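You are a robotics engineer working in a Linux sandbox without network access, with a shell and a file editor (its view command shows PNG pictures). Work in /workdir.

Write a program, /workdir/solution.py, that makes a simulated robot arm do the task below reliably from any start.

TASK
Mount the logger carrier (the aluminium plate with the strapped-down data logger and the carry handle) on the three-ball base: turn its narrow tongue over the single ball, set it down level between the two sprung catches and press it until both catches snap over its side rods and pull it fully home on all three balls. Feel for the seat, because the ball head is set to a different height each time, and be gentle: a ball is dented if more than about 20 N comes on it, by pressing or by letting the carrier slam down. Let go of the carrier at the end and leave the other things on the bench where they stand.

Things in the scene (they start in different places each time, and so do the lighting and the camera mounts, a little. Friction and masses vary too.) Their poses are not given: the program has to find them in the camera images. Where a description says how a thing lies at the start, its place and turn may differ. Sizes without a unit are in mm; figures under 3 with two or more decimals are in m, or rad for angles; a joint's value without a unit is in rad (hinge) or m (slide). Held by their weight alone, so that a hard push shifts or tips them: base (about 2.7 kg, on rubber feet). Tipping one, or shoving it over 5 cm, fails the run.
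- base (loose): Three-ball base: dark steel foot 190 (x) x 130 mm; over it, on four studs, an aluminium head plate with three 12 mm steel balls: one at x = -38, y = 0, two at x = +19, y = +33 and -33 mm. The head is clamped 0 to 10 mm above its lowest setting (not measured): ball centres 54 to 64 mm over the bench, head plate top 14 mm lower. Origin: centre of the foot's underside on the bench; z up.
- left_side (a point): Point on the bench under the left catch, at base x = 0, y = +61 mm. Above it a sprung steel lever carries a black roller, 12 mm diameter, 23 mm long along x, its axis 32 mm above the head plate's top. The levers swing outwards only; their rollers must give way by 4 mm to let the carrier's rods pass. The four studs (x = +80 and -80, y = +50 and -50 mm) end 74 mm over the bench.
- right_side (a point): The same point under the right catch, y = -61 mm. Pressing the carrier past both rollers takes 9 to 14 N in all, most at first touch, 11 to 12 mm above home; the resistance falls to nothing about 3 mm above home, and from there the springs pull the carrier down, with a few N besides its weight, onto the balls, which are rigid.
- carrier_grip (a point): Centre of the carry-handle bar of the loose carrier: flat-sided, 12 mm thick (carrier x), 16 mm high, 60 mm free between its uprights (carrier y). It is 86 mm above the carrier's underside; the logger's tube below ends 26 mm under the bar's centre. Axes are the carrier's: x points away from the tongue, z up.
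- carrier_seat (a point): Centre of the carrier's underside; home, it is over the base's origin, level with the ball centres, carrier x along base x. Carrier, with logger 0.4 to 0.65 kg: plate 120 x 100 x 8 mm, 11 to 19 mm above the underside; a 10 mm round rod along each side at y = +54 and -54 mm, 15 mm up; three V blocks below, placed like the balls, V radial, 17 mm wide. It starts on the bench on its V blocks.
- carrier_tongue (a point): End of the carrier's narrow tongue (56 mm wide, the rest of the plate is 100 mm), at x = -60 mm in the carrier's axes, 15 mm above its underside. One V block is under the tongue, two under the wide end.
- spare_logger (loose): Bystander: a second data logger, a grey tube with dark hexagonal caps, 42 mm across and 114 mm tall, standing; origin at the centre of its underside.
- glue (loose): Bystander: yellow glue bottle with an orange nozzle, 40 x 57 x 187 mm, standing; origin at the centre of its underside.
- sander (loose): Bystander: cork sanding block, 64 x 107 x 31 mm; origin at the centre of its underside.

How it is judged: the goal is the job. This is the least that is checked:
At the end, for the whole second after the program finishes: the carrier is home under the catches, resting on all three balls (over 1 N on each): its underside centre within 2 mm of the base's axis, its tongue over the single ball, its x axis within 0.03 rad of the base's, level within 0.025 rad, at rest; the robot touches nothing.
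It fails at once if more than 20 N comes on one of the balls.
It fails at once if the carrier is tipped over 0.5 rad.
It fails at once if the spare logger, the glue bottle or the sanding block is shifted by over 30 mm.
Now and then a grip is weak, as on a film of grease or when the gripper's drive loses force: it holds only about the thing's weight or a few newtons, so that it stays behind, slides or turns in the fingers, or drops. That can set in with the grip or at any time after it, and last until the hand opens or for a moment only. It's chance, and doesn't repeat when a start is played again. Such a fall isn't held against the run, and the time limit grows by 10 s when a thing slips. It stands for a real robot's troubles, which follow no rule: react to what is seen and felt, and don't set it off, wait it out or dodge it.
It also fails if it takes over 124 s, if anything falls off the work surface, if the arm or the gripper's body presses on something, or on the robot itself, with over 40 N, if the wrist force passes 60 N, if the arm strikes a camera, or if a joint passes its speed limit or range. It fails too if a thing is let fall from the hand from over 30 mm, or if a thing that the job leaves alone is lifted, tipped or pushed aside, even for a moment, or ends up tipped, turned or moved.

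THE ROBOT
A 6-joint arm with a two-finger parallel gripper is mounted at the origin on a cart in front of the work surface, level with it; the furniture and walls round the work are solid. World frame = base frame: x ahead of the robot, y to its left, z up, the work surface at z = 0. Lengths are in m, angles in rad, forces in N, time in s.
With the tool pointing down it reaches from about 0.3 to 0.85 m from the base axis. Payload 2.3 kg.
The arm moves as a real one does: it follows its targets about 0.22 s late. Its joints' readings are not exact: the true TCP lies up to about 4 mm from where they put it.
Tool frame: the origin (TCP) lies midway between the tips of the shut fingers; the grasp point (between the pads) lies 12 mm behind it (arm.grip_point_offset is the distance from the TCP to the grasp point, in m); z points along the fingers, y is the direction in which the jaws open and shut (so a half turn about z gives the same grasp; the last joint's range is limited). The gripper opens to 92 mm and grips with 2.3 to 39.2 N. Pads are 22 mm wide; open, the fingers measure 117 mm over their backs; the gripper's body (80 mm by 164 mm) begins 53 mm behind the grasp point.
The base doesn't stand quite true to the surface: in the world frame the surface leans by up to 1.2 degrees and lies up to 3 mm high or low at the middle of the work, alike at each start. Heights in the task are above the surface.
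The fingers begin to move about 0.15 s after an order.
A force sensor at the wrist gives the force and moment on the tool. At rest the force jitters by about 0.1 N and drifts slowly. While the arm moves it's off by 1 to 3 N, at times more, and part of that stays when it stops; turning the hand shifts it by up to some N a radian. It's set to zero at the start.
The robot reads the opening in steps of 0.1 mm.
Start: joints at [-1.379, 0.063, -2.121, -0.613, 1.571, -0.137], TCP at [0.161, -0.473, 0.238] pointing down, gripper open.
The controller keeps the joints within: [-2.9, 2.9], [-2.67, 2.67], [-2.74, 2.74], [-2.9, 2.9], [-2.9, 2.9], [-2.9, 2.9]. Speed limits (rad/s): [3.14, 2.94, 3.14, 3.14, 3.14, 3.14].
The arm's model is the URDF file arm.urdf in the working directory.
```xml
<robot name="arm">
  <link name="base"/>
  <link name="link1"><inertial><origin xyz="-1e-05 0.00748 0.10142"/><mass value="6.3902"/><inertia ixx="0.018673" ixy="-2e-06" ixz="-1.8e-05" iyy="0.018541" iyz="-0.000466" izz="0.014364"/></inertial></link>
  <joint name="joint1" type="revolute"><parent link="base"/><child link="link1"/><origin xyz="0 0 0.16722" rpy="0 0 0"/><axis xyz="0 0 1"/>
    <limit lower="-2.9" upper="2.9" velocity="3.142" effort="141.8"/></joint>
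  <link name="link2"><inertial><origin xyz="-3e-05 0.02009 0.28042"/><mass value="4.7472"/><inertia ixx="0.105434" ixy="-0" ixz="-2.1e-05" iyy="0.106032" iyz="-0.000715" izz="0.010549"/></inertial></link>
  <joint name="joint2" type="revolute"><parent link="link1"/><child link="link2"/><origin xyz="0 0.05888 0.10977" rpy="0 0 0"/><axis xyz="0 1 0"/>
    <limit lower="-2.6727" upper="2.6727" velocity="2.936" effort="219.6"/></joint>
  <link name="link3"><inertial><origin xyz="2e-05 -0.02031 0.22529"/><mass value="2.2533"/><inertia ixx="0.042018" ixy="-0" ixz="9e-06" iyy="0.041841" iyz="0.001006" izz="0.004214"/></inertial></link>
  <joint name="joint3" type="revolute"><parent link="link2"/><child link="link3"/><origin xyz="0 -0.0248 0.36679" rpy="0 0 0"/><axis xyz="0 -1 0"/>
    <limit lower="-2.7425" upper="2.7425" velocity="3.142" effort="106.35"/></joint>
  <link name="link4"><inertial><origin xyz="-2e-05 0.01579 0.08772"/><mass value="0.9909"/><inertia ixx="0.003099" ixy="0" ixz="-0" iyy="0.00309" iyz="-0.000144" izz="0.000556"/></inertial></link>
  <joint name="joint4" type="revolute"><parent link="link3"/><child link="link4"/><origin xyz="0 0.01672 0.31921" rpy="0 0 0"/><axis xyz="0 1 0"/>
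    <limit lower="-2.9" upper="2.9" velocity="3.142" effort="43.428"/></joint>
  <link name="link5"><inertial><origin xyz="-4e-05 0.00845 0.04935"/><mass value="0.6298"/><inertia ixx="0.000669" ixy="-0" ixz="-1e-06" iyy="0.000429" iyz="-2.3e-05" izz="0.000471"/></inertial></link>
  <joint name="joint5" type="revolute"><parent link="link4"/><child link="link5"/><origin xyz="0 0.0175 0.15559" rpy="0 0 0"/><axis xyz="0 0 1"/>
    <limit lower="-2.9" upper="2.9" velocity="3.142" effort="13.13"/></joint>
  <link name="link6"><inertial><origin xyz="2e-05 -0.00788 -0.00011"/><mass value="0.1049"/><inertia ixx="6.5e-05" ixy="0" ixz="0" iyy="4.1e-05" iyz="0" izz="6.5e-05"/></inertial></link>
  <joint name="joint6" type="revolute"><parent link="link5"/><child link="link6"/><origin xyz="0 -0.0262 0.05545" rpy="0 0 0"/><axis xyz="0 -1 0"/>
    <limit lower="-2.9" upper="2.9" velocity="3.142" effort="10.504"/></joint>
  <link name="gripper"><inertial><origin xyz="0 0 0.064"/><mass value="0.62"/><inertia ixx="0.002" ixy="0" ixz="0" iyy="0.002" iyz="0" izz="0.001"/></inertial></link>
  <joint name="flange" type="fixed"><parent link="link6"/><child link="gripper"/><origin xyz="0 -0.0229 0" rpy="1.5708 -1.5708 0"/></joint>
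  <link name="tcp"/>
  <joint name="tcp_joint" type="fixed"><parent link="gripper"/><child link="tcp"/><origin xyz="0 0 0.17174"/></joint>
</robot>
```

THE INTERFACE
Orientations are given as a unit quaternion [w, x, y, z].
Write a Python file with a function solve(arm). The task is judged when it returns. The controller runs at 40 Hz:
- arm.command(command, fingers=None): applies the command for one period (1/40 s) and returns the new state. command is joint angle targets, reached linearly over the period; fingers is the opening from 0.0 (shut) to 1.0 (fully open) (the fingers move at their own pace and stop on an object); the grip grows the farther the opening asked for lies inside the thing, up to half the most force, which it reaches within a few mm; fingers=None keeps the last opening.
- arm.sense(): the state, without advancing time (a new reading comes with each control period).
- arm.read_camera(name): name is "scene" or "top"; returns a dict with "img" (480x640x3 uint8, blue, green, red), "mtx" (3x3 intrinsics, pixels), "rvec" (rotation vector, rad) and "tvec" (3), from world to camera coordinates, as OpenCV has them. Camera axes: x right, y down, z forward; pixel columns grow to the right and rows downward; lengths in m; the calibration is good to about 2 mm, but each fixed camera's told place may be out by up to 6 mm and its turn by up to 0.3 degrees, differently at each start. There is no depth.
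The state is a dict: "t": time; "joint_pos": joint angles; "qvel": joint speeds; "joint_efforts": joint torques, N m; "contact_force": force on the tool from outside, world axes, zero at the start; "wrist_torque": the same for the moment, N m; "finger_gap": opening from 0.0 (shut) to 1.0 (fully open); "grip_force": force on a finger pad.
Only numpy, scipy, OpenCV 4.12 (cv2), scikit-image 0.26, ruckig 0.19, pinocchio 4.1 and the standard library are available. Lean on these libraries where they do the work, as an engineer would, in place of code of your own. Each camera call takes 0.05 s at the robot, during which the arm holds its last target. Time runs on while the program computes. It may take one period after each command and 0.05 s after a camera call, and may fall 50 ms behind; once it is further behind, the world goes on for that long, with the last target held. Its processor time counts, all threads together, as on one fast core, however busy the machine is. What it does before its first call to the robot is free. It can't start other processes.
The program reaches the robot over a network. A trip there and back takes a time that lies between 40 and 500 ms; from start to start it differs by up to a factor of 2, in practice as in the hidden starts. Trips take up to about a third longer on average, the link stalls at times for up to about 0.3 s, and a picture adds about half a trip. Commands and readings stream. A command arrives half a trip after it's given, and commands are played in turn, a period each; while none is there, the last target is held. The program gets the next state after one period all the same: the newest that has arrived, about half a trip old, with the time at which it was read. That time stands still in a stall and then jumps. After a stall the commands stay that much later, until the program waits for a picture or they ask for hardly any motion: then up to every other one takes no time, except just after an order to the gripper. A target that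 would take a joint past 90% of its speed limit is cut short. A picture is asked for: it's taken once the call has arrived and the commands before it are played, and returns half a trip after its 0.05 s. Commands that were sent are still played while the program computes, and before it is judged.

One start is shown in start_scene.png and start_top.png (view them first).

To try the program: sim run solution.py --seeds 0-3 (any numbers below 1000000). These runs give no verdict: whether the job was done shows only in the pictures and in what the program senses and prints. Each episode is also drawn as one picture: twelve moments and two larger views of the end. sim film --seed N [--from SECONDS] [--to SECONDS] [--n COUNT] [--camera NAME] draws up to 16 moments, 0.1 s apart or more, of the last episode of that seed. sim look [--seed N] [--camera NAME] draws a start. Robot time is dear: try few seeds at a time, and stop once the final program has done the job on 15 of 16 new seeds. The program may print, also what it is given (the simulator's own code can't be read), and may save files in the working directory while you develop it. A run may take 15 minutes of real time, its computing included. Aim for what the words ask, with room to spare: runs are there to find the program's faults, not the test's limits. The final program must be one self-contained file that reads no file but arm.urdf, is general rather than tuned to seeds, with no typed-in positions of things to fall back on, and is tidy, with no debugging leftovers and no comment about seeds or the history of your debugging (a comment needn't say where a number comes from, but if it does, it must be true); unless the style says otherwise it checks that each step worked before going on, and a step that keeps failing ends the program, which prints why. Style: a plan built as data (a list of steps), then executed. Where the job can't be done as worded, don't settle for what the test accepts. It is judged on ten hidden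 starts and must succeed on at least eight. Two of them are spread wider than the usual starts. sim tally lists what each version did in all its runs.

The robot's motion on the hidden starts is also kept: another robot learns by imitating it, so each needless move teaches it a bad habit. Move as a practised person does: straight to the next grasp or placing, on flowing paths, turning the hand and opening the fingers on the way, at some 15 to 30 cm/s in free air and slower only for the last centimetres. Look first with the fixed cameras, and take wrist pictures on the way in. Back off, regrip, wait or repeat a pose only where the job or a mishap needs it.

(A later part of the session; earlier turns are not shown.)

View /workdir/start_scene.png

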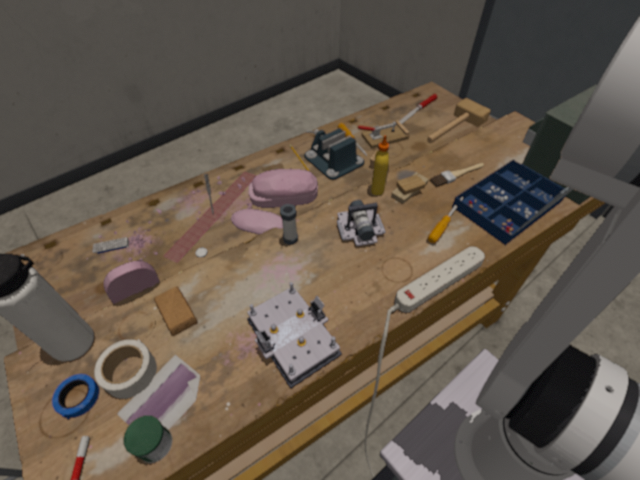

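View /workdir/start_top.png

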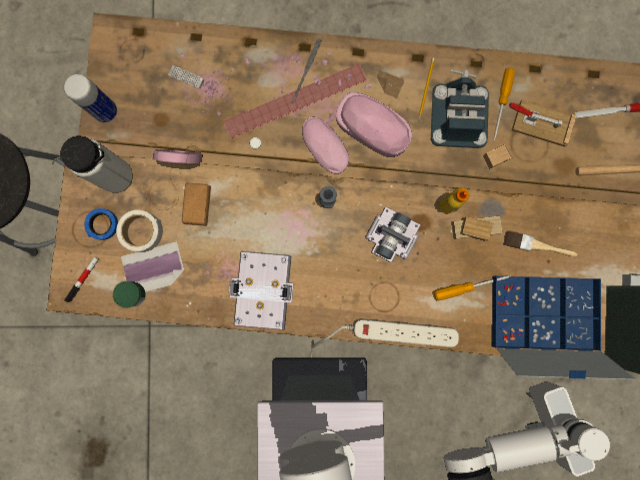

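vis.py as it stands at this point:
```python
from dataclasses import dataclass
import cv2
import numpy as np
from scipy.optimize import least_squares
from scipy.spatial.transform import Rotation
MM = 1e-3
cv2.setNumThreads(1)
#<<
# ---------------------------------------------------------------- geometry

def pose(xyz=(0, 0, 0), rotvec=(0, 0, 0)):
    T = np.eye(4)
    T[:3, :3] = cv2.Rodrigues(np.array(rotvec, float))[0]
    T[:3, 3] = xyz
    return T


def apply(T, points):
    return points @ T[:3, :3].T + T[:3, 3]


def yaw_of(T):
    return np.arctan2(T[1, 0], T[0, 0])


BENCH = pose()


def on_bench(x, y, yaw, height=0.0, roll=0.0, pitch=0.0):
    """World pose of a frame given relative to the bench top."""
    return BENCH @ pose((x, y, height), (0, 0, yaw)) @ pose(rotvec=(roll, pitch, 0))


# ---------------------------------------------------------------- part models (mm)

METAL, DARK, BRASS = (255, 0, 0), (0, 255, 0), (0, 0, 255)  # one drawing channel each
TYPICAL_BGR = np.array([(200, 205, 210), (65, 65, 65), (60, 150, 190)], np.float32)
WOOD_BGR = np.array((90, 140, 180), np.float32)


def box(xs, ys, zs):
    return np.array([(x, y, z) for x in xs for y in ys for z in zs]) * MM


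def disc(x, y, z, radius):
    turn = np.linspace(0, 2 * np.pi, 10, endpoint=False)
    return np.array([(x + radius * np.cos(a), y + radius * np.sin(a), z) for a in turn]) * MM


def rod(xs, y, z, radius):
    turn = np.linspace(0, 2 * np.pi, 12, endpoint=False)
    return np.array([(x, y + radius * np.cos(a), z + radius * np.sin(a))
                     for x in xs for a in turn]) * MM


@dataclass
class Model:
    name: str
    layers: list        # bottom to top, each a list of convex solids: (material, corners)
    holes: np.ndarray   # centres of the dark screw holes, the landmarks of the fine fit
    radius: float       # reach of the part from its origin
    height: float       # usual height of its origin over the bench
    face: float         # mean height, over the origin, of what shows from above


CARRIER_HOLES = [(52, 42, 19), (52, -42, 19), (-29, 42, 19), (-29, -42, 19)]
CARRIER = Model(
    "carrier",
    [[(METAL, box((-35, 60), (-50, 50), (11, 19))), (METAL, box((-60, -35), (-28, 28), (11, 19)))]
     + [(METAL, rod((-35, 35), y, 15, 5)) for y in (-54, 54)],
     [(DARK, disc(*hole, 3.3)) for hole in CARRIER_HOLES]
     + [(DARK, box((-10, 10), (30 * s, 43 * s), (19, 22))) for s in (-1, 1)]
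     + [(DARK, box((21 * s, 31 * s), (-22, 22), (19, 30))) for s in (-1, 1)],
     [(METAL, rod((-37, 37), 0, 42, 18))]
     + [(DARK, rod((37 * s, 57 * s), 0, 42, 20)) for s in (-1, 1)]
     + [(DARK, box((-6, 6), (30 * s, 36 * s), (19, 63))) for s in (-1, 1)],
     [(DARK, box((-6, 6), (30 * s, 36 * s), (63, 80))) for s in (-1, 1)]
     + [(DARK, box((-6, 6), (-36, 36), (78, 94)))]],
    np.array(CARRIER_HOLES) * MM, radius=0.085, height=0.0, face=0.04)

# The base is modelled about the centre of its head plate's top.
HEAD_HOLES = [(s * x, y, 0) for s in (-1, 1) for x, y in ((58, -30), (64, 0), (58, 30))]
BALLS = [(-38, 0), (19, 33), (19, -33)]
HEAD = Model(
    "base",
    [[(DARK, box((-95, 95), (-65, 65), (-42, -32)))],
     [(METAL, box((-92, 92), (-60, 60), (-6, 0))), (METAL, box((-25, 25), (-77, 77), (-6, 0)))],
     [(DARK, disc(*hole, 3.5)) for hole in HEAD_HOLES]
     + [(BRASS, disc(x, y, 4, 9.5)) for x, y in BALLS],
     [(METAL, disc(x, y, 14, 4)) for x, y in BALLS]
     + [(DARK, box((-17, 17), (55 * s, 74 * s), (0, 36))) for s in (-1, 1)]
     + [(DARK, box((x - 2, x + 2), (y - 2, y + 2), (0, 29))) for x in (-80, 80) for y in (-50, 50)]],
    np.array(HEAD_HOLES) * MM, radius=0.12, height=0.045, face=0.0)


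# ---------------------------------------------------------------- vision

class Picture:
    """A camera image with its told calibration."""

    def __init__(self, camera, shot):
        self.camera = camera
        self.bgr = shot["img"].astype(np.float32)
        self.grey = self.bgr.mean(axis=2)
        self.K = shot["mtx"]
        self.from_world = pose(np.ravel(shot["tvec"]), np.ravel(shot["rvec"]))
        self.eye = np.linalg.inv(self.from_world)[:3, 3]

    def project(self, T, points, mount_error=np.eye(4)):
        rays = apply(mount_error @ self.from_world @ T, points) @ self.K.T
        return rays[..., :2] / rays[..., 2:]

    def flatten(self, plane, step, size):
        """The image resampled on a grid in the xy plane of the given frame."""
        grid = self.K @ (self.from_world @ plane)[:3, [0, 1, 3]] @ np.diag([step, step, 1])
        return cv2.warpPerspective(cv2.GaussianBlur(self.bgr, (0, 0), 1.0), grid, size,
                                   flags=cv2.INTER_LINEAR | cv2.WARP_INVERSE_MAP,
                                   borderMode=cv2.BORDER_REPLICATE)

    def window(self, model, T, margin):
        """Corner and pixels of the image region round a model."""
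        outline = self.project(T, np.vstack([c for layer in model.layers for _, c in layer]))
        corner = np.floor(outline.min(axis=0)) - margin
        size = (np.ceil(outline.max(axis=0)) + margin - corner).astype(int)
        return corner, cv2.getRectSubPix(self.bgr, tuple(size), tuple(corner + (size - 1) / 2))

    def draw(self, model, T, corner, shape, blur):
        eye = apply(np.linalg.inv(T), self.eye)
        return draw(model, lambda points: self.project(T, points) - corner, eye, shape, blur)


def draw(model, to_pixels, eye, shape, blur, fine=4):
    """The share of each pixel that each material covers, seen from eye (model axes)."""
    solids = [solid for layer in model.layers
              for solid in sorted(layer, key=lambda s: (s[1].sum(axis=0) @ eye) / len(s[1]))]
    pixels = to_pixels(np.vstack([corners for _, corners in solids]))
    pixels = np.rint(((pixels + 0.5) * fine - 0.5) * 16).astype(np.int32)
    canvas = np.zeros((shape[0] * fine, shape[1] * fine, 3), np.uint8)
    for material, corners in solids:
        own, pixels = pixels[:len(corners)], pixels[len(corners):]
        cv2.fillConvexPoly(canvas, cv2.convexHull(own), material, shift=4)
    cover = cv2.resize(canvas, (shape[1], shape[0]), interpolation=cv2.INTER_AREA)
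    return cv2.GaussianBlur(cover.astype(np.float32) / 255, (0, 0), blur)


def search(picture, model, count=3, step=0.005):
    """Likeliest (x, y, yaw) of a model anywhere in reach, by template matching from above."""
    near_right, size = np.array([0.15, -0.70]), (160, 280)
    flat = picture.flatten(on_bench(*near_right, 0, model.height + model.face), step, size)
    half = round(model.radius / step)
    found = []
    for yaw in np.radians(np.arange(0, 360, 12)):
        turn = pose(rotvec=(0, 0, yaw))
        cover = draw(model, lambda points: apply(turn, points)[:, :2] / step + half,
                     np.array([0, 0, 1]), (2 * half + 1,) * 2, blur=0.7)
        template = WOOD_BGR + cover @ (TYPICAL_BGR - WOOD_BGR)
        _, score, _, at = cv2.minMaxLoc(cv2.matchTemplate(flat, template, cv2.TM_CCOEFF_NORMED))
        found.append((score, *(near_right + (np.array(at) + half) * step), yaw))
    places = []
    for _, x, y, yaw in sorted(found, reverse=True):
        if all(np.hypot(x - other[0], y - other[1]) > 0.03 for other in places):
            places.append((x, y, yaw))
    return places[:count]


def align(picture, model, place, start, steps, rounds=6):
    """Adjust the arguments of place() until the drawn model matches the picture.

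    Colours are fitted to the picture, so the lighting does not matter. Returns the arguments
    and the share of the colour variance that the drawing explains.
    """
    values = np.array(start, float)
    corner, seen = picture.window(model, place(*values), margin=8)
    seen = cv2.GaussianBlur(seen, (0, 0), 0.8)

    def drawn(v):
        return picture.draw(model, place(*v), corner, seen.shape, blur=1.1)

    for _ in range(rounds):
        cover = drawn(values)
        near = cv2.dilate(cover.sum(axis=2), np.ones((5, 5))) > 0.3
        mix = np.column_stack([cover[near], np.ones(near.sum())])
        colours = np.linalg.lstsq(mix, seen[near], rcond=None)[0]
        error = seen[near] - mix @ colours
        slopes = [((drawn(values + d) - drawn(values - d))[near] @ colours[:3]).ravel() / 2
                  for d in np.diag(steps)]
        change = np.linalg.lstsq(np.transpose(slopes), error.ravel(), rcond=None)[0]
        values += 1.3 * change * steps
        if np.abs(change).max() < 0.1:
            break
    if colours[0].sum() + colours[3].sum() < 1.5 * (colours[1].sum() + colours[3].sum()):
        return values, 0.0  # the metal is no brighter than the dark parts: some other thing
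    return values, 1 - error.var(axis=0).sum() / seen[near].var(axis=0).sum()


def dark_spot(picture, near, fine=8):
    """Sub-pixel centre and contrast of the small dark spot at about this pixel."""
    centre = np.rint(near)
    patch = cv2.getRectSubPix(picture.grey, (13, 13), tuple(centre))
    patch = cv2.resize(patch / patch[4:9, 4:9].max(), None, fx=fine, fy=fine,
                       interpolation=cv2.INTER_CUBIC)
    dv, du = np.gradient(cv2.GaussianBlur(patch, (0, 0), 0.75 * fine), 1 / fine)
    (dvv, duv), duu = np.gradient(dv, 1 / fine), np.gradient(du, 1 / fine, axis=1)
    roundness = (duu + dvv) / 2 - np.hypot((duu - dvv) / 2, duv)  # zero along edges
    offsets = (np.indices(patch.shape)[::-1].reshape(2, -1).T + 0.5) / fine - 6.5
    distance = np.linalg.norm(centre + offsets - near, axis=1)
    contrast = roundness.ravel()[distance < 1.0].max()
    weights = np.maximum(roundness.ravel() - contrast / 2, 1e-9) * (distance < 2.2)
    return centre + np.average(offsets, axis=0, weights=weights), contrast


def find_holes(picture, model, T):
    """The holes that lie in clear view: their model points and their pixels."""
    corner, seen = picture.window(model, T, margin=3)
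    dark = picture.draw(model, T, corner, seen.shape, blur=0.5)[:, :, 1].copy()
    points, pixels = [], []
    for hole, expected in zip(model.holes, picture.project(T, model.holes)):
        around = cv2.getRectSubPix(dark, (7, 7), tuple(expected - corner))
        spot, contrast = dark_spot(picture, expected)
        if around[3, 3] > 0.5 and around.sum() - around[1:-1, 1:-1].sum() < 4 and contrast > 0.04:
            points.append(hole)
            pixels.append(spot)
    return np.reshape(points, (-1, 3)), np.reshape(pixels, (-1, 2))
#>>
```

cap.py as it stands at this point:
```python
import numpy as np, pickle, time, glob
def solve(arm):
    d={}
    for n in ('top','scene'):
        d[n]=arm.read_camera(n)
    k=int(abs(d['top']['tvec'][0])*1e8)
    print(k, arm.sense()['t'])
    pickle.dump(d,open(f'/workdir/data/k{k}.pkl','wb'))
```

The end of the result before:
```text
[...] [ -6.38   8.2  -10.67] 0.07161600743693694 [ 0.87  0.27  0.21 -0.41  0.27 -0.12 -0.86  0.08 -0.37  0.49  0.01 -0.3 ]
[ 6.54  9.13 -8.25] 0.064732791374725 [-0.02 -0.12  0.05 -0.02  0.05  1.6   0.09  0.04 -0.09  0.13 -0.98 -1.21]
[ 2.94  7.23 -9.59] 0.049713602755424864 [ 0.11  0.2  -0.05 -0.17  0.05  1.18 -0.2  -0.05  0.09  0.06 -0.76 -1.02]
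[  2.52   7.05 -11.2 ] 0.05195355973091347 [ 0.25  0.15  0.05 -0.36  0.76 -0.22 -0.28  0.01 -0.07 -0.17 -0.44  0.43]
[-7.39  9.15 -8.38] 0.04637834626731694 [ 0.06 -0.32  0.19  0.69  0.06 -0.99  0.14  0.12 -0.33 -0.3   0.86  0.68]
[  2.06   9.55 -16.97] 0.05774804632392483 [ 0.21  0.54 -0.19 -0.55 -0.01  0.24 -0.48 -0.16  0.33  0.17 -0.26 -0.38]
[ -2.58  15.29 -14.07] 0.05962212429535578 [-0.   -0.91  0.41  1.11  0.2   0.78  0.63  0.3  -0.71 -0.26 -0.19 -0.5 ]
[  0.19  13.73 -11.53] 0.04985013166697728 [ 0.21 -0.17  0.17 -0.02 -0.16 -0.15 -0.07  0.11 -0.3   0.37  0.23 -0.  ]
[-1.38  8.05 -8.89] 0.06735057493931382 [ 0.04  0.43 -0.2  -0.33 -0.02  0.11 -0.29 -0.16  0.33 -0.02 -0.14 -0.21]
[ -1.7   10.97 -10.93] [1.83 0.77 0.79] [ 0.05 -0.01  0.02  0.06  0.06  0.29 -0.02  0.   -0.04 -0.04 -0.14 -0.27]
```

```bash
cd /workdir; python3 - <<'E'
s=open('vis.py').read()
s=s[s.index('#<<')+4:s.index('#>>')]
a=s.index('BENCH = pose()');b=s.index('# ---------------------------------------------------------------- part')
s=s[:a]+'''# The bench top's fixed lean and height in the robot's frame, calibrated with the two cameras.
BENCH = pose((0, 0, -0.0075), (0.011, -0.011, 0))

# A "place" is the vector (x, y, z, yaw, roll, pitch) of a frame relative to the bench top.
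X, Y, Z, YAW, ROLL, PITCH = range(6)
UP, TURN = np.eye(6)[Z], np.eye(6)[YAW]


def frame(place):
    """World pose of a place."""
    return BENCH @ pose(place[:3], (0, 0, place[YAW])) @ pose(rotvec=(*place[ROLL:], 0))


def place_of(T, near_yaw=0.0):
    """Inverse of frame(), with the yaw taken within half a turn of near_yaw."""
    T = np.linalg.inv(BENCH) @ T
    yaw = near_yaw + wrap(np.arctan2(T[1, 0] - T[0, 1], T[0, 0] + T[1, 1]) - near_yaw)
    tilt = Rotation.from_matrix((pose(rotvec=(0, 0, -yaw)) @ T)[:3, :3]).as_rotvec()
    return np.array([*T[:3, 3], yaw, *tilt[:2]])


'''+s[b:]
s=s.replace('''def yaw_of(T):
    return np.arctan2(T[1, 0], T[0, 0])''','''def wrap(angle):
    return (angle + np.pi) % (2 * np.pi) - np.pi''')
s=s.replace('''"""A camera image with its told calibration."""

    def __init__(self, camera, shot):
        self.camera = camera
''','''"""A camera image and its calibration."""

    def __init__(self, shot, mount_error=np.eye(4)):
''').replace('self.from_world = pose(','self.from_world = mount_error @ pose(')
s=s.replace("on_bench(*near_right, 0, model.height + model.face)","BENCH @ pose((*near_right, model.height + model.face))")
s=s.replace('Likeliest (x, y, yaw) of','Likeliest places of').replace("places.append((x, y, yaw))","places.append(np.array([x, y, model.height, wrap(yaw), 0, 0]))")
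a=s.index('def align');b=s.index('def dark_spot')
s=s[:a]+'''def align(pictures, model, start, free, rounds=8):
    """Adjust the free coordinates of a place until the drawn model matches the pictures.

    Colours are fitted to each picture, so the lighting does not matter. Returns the place and
    the share of the colour variance that the drawing explains.
    """
    place = np.array(start, float)
    steps = np.diag([1.5 * MM] * 3 + [0.025] * 3)[list(free)]
    windows = [picture.window(model, frame(place), margin=9) for picture in pictures]
    for _ in range(rounds):
        slopes, errors, scores = [], [], []
        for picture, (corner, seen) in zip(pictures, windows):
            def drawn(at):
                return picture.draw(model, frame(at), corner, seen.shape, blur=1.1)

            cover = drawn(place)
            near = cv2.dilate(cover.sum(axis=2), np.ones((5, 5))) > 0.3
            if not near.any():
                return place, 0.0
            mix = np.column_stack([cover[near], np.ones(near.sum())])
            target = cv2.GaussianBlur(seen, (0, 0), 0.8)[near]
            colours = np.linalg.lstsq(mix, target, rcond=None)[0]
            error = target - mix @ colours
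            errors.append(error.ravel())
            slopes.append([((drawn(place + d) - drawn(place - d))[near] @ colours[:3]).ravel() / 2
                           for d in steps])
            metal, dark = (colours[:2] + colours[3]).sum(axis=1)
            explained = 1 - error.var(axis=0).sum() / (target.var(axis=0).sum() + 1e-6)
            scores.append(explained if metal > 1.5 * dark else 0.0)
        change = np.linalg.lstsq(np.hstack(slopes).T, np.hstack(errors), rcond=None)[0]
        place += 1.3 * np.clip(change, -4, 4) @ steps
        if np.abs(change).max() < 0.1:
            break
    return place, np.mean(scores)


'''+s[b:]
s+='''

def match_grain(top, scene, step=0.002, half=12):
    """Pixel pairs of the same patches of wood grain in the two pictures."""
    plane = BENCH @ pose((0.3, -0.5, 0))
    flats = [np.log(picture.flatten(plane, step, (350, 500)) + 5) for picture in (top, scene)]
    flats = [flat - cv2.GaussianBlur(flat, (0, 0), 6) for flat in flats]
    pairs = []
    for at in itertools.product(range(30, 320, 18), range(30, 470, 18)):
        patch = cv2.getRectSubPix(flats[0], (2 * half + 1,) * 2, at)
        if np.abs(patch).max() > 0.4:  # strong contrast is a thing on the bench, not grain
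            continue
        region = cv2.getRectSubPix(flats[1], (4 * half + 1,) * 2, at)
        scores = cv2.matchTemplate(region, patch, cv2.TM_CCOEFF_NORMED)
        _, best, _, (u, v) = cv2.minMaxLoc(scores)
        if best < 0.85 or not (0 < u < 2 * half and 0 < v < 2 * half):
            continue
        s = scores[v - 1:v + 2, u - 1:u + 2]
        slope = np.array([s[1, 2] - s[1, 0], s[2, 1] - s[0, 1]]) / 2
        skew = (s[2, 2] + s[0, 0] - s[0, 2] - s[2, 0]) / 4
        bend = [[s[1, 2] + s[1, 0] - 2 * best, skew], [skew, s[2, 1] + s[0, 1] - 2 * best]]
        if np.linalg.eigvalsh(bend).max() < -0.04:
            shift = np.array([u, v]) - half - np.linalg.solve(bend, slope)
            pairs.append([top.project(plane, np.append(at, 0) * step),
                          scene.project(plane, np.append(at + shift, 0) * step)])
    return np.reshape(pairs, (-1, 2, 2))


def pixel_misfit(error):
    """Pixel errors in units of their noise, with outliers played down."""
    error = error.ravel() / 0.25
    return error / (1 + error ** 2 / 4) ** 0.35


def find_part(pictures, model):
    """Rough place of an upright part, and its holes as seen in each picture."""
    top, scene = pictures
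    fits = [align([top], model, place + flip * TURN, (X, Y, YAW))
            for place in search(top, model) for flip in (0, np.pi)]
    best = max(score for _, score in fits)
    options = []
    for place, score in fits:
        if score > max(0.3, best - 0.1):
            holes = find_holes(top, model, frame(place))
            if len(holes[0]) >= len(model.holes) / 2:
                options.append((score + 0.03 * len(holes[0]), place, holes))
    if not options:
        raise StepFailed(f"the {model.name} is not to be seen")
    _, place, holes = max(options, key=lambda option: option[0])
    from_side, _ = align([scene], model, place, (X, Y), rounds=16)
    return place, [holes, find_holes(scene, model, frame(from_side))]


def survey(pictures):
    """Places of the head plate and the carrier, fitted together with the cameras' errors."""
    head, head_holes = find_part(pictures, HEAD)
    carrier, carrier_holes = find_part(pictures, CARRIER)
    grain = match_grain(*pictures)

    def unpack(p):
        mounts = [pose(e[:3] * 3 * MM, e[3:] * 0.0025) for e in p[:12].reshape(2, 6)]
        return (mounts, head + np.array([*p[12:16], 0, 0]) * MM,
                carrier + np.array([*p[16:18], 0, p[18], 0, 0]) * MM)

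    def misfit(p):
        mounts, *places = unpack(p)
        terms = [p[:12], [p[14] / 5]]
        for place, sightings in zip(places, (head_holes, carrier_holes)):
            for picture, mount, (points, pixels) in zip(pictures, mounts, sightings):
                terms.append(pixel_misfit(picture.project(frame(place), points, mount) - pixels))
        to_top, to_scene = (picture.K @ (mount @ picture.from_world @ BENCH)[:3, [0, 1, 3]]
                            for picture, mount in zip(pictures, mounts))
        rays = np.insert(grain[:, 0], 2, 1, axis=1) @ (to_scene @ np.linalg.inv(to_top)).T
        terms.append(pixel_misfit(rays[:, :2] / rays[:, 2:] - grain[:, 1]))
        return np.concatenate(terms)

    return unpack(least_squares(misfit, np.zeros(19), ftol=1e-5, max_nfev=25).x)


def refine(pictures, model, rough, expected, spread):
    """Place that best fits the holes seen near a rough place and a prior; also the hole count."""
    sightings = [find_holes(picture, model, frame(rough)) for picture in pictures]

    def misfit(p):
        T = frame(expected + p * spread)
        return np.concatenate([p] + [pixel_misfit(picture.project(T, points) - pixels)
                                     for picture, (points, pixels) in zip(pictures, sightings)])

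    fit = least_squares(misfit, (rough - expected) / spread, max_nfev=30)
    return expected + fit.x * spread, int((np.hypot(*fit.fun[6:].reshape(-1, 2).T) < 2).sum())
'''
open('p1_vis.py','w').write(s+'\n\n')
E
cat > p0_head.py <<'E'
"""Mount the logger carrier on the three-ball base."""
import itertools
from collections import deque
from dataclasses import dataclass

import cv2
import numpy as np
import pinocchio as pin
from scipy.optimize import least_squares
from scipy.spatial.transform import Rotation

MM = 1e-3
PERIOD = 1 / 40


class StepFailed(Exception):
    """A step's check showed that it did not work."""


E
cat > p2_arm.py <<'E'
# ---------------------------------------------------------------- the arm

def ease(share):
    """Minimum-jerk progress from 0 to 1."""
    s = np.clip(share, 0, 1)
    return s ** 3 * (10 - 15 * s + 6 * s ** 2)


class Hand:
    """Streams places of the grasp point (z up, x across the jaws) to the arm."""

    def __init__(self, arm):
        self.arm = arm
        self.model = pin.buildModelFromUrdf("arm.urdf")
        self.data = self.model.createData()
        self.tcp = self.model.getFrameId("tcp")
        self.to_tcp = np.array([[0, 1, 0, 0], [1, 0, 0, 0],
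                                [0, 0, -1, -abs(arm.grip_point_offset)], [0, 0, 0, 1]])
        self.state = arm.sense()
        self.recent = deque([self.state], maxlen=12)
        self.joints = np.array(self.state["joint_pos"])
        self.target = self.place_at(self.joints, 0.0)

    def place_at(self, joints, near_yaw):
        pin.framesForwardKinematics(self.model, self.data, np.asarray(joints))
        return place_of(self.data.oMf[self.tcp].homogeneous @ np.linalg.inv(self.to_tcp), near_yaw)

    def place(self):
        """Where the newest reading puts the hand."""
        return self.place_at(self.state["joint_pos"], self.target[YAW])

    def force(self, count=3):
        """Mean of the newest wrist force readings, in the bench's axes."""
        forces = [state["contact_force"] for state in list(self.recent)[-count:]]
        return np.mean(forces, axis=0) @ BENCH[:3, :3]

    def solve_joints(self, place, joints):
        goal = pin.SE3(frame(place) @ self.to_tcp)
        for _ in range(30):
            pin.framesForwardKinematics(self.model, self.data, joints)
            error = pin.log6(self.data.oMf[self.tcp].actInv(goal)).vector
            if np.abs(error).max() < 1e-7:
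                return joints
            J = pin.computeFrameJacobian(self.model, self.data, joints, self.tcp)
            joints = joints + J.T @ np.linalg.solve(J @ J.T + 1e-6 * np.eye(6), error)
        raise StepFailed("the place is out of reach")

    def can_visit(self, places):
        """Whether the joints stay in range on straight lines through these places."""
        joints, last = self.joints, self.target
        for place in places:
            for between in np.linspace(last, place, 10):
                joints = self.solve_joints(between, joints)
                if np.any(np.abs(joints) > self.model.upperPositionLimit - 0.08):
                    return False
            last = place
        return True

    def step(self, place, opening=None):
        self.joints = self.solve_joints(place, self.joints)
        self.target = np.array(place)
        self.state = self.arm.command(self.joints, fingers=opening)
        if self.state["t"] > self.recent[-1]["t"]:
            self.recent.append(self.state)

    def hold(self, seconds, opening=None):
        for _ in range(round(seconds / PERIOD)):
            self.step(self.target, opening)

    def glide(self, strokes, opening=None, watch=None):
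        """Play overlapping strokes (change of place, start time, duration) as one motion."""
        origin = self.target
        end = max(start + duration for _, start, duration in strokes)
        for t in np.arange(PERIOD, end + PERIOD, PERIOD):
            self.step(origin + sum(change * ease((t - start) / duration)
                                   for change, start, duration in strokes), opening)
            if watch:
                watch()


def stroke_time(change):
    """Duration of an unhurried free-air stroke."""
    distance = np.linalg.norm(change[:3])
    return max(0.3 + distance / 0.25, 2.4 * np.sqrt(distance), 0.3 + abs(change[YAW]) / 1.2)


E
cat > x_log.py <<'E'

import pickle
class Rec:
    def __init__(s,arm): s.a=arm;s.grip_point_offset=arm.grip_point_offset;s.log=[];s.pics=[];s.notes=[]
    def sense(s): return s.a.sense()
    def command(s,q,fingers=None):
        r=s.a.command(q,fingers=fingers);s.log.append((np.array(q),fingers,r));return r
    def read_camera(s,n):
        r=s.a.read_camera(n);s.pics.append((n,len(s.log),r));return r
    def note(s,*a):
        s.notes.append((len(s.log),)+a);print('%.2f'%s.a.sense()['t'],*a)
_solve=solve
def solve(arm):
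    np.set_printoptions(precision=1,suppress=True,linewidth=170)
    r=Rec(arm)
    try: _solve(r)
    finally:
        k=int(abs(r.pics[0][2]['tvec'][0])*1e8);print('KEY',k)
        pickle.dump((r.log,r.pics,r.notes),open(f'/workdir/data/k{k}.pkl','wb'))
E
cat > x1.py <<'E'
def solve(arm):
    cv2.setNumThreads(1)
    h=Hand(arm)
    mounts,head,car=survey([Picture(arm.read_camera(n)) for n in('top','scene')])
    arm.note('survey',head*1e3,car*1e3,h.target*1e3)
    opts=[]
    for k in range(-3,4):
        g=car+.086*UP+k*np.pi*TURN
        for j in(-1,0,1):
            p=head+(.086+.048)*UP;p[YAW]=g[YAW]+wrap(head[YAW]-car[YAW])+2*np.pi*j
            opts.append((abs(g[YAW]-h.target[YAW])+2*abs(p[YAW]-g[YAW]),g,p))
    _,g,p=next(o for o in sorted(opts,key=lambda o:o[0]) if h.can_visit(o[1:]))
    d=g-h.target;v=d[Z]*UP;T=stroke_time(d-v)
    h.glide([(d-v,0,T),(v,T-.65,1.4)],.55);h.hold(.2)
    arm.note('close');h.hold(1.6,0.);arm.note('lift')
    d=p-g;v=d[Z]*UP;T=stroke_time(d-v)
    h.glide([(.135*UP,0,1.2),(d-v,.7,T),(v-.135*UP,T+.2,.7)]);h.hold(.3)
    arm.note('look');sc=Picture(arm.read_camera('scene'),mounts[1]);arm.read_camera('top')
    e=head+.048*UP
    r,s=align([sc],CARRIER,e,(X,Y),16)
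    f,n=refine([sc],CARRIER,r,e,np.array([8,8,.7,5,5,5])*MM)
    arm.note('held',(r-e)*1e3,s,(f-e)*1e3,n)
    c=e-f;c[2:]=0
    h.glide([(c,0,.5),(-.016*UP,.2,.8)]);h.hold(1.)
    f0=h.force(10);arm.note('press',f0,(head[Z]+.1)*1e3)
    for i in range(800):
        h.step(h.target-UP*PERIOD*(.003 if h.target[Z]>head[Z]+.103 else .001))
        F=h.force()-f0
        if F[2]>(18 if h.place()[Z]>head[Z]+.104 else 10) or np.hypot(*F[:2])>14: break
    arm.note('stop',F);h.hold(1.5);arm.note('open');h.hold(1.2,.5);h.glide([(.1*UP,0,1)]);arm.read_camera('scene')
E
cat > run.sh <<'E'
#!/bin/bash
# run.sh seeds files...
s=$1; shift; cat "$@" > trial.py; sim run trial.py --seeds $s | tee run.log
python3 - <<'P'
import re,os
for b in re.split(r'(?m)^(?=seed \d+:)',open('run.log').read()):
    m=re.search(r'seed (\d+):.*?KEY (\d+)',b,re.S)
    if m and os.path.exists(f'data/k{m[2]}.pkl'): os.rename(f'data/k{m[2]}.pkl',f'data/r{m[1]}.pkl')
P
E
cat > plot.py <<'E'
import sys,pickle
exec(open('p0_head.py').read()+open('p1_vis.py').read()+open('p2_arm.py').read())
np.set_printoptions(precision=2,suppress=True,linewidth=170,floatmode='fixed')
def load(s):
    log,pics,notes=pickle.load(open(f'data/r{s}.pkl','rb'))
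    class A:
        grip_point_offset=.012
        def sense(s): return log[0][2]
    h=Hand(A());y=0;C=[];M=[]
    for q,_,st in log:
        C.append(h.place_at(q,y));y=C[-1][3];M.append(h.place_at(st['joint_pos'],y))
    g=lambda k:np.array([l[2][k] for l in log])
    return dict(C=np.array(C)*1e3,M=np.array(M)*1e3,F=g('contact_force'),T=g('wrist_torque'),t=g('t'),gap=g('finger_gap')*92,gf=g('grip_force'),pics=pics,notes=notes)
def panel(Y,name,marks,W=640,H=190):
    im=np.full((H,W,3),255,'u1');Y=np.array(Y).reshape(len(Y),-1);lo,hi=Y.min(),Y.max()+1e-6;fy=lambda v:H-8-(v-lo)/(hi-lo)*(H-24);fx=lambda i:45+i/len(Y)*(W-50)
    for v in np.linspace(lo,hi,5): cv2.line(im,(45,int(fy(v))),(W,int(fy(v))),(225,)*3);cv2.putText(im,'%.2f'%v,(0,int(fy(v))+3),0,.36,(0,0,0))
    for i in range(0,len(Y),40): cv2.line(im,(int(fx(i)),14),(int(fx(i)),H),(235,)*3)
    for i,n in marks: cv2.line(im,(int(fx(i)),14),(int(fx(i)),H),(0,180,220));cv2.putText(im,n[:6],(int(fx(i)),24),0,.33,(0,90,120))
    for y,c in zip(Y.T,[(0,0,255),(0,150,0),(255,0,0),(0,0,0)]): cv2.polylines(im,[np.c_[fx(np.arange(len(y))),fy(y)].astype('i4')],0,c,1,cv2.LINE_AA)
    cv2.putText(im,name,(50,11),0,.42,(0,0,0));return im
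if __name__=='__main__':
    cols=[]
    for s in sys.argv[3:]:
        d=load(s);ix=lambda n,df:next((m[0] for m in d['notes'] if m[1]==n),df);a,b=ix(sys.argv[1],0),ix(sys.argv[2],None);S=slice(a,b);mk=[(m[0]-a,m[1]) for m in d['notes']];W=min(900,1920//len(sys.argv[3:]))
        cols.append(np.vstack([panel(Y,f'{s} {n}',mk,W) for Y,n in[(np.c_[d['C'][S,2],d['M'][S,2]],'z cmd/meas'),((d['M']-d['C'])[S,:3].clip(-4,4),'meas-cmd'),(np.c_[d['M'][S,:2],d['C'][S,:2]]-np.tile(d['C'][S][-1,:2],2),'xy'),(d['F'][S],'F'),(d['T'][S],'T'),(d['gap'][S].clip(9,15),'gap'),(d['gf'][S],'grip')]]))
    cv2.imwrite('plot.png',np.hstack(cols))
E
chmod +x run.sh; ./run.sh 0-1 p0_head.py p1_vis.py p2_arm.py x1.py x_log.py; python3 plot.py a b 0 1
```

View /workdir/plot.png

```text
seed 0: ran (30.34 s, 0.89 s of it while the program computed)
  peaks (forces smoothed over 0.04 s; joint_speed as a share of its limit): {'wrist_N': 8.62, 'joint_speed': 0.51}
  printed:
    1.92 survey [ 578.   185.    50.1 -343.     0.     0. ] [  529.3   -20.      0.  -2737.2     0.      0. ] [  164.2  -469.9   260.3 -2812.8     5.3   -13.7]
    5.48 close
    7.09 lift
    10.59 look
    11.82 held [ -0.7 -11.6   0.    0.    0.    0. ] 0.23804106135256453 [ -0.1 -10.6   0.1  -0.4   0.4   0.1] 2
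    13.82 press [-2.2 -3.1 -5.5] 150.07085811627556
    24.31 stop [ 2.4 -0.4 10.3]
    25.79 open
    KEY 1841749
seed 1: ran (31.42 s, 0.9 s of it while the program computed)
  peaks (forces smoothed over 0.04 s; joint_speed as a share of its limit): {'wrist_N': 9.89, 'joint_speed': 0.73}
  printed:
    2.25 survey [ 531.1 -106.5   41.5  316.1    0.     0. ] [  533.7   156.2     0.  -2354.2     0.      0. ] [  164.2  -469.9   260.3 -2812.8     5.3   -13.7]
    6.41 close
    8.02 lift
    11.78 look
    13.38 held [-0.9  1.1  0.   0.   0.   0. ] 0.5795740095756207 [ 0.7 -1.1  0.   0.5  0.1  0.2] 2
    15.38 press [-1.5  2.  -5.1] 141.5144174548479
    25.35 stop [ 3.9 -2.6 10.2]
    26.84 open
    KEY 1326388
seed 0 drawn, picture: /workdir/pics/film_14_0.png
seed 1 drawn, picture: /workdir/pics/film_14_1.png
2 run
```

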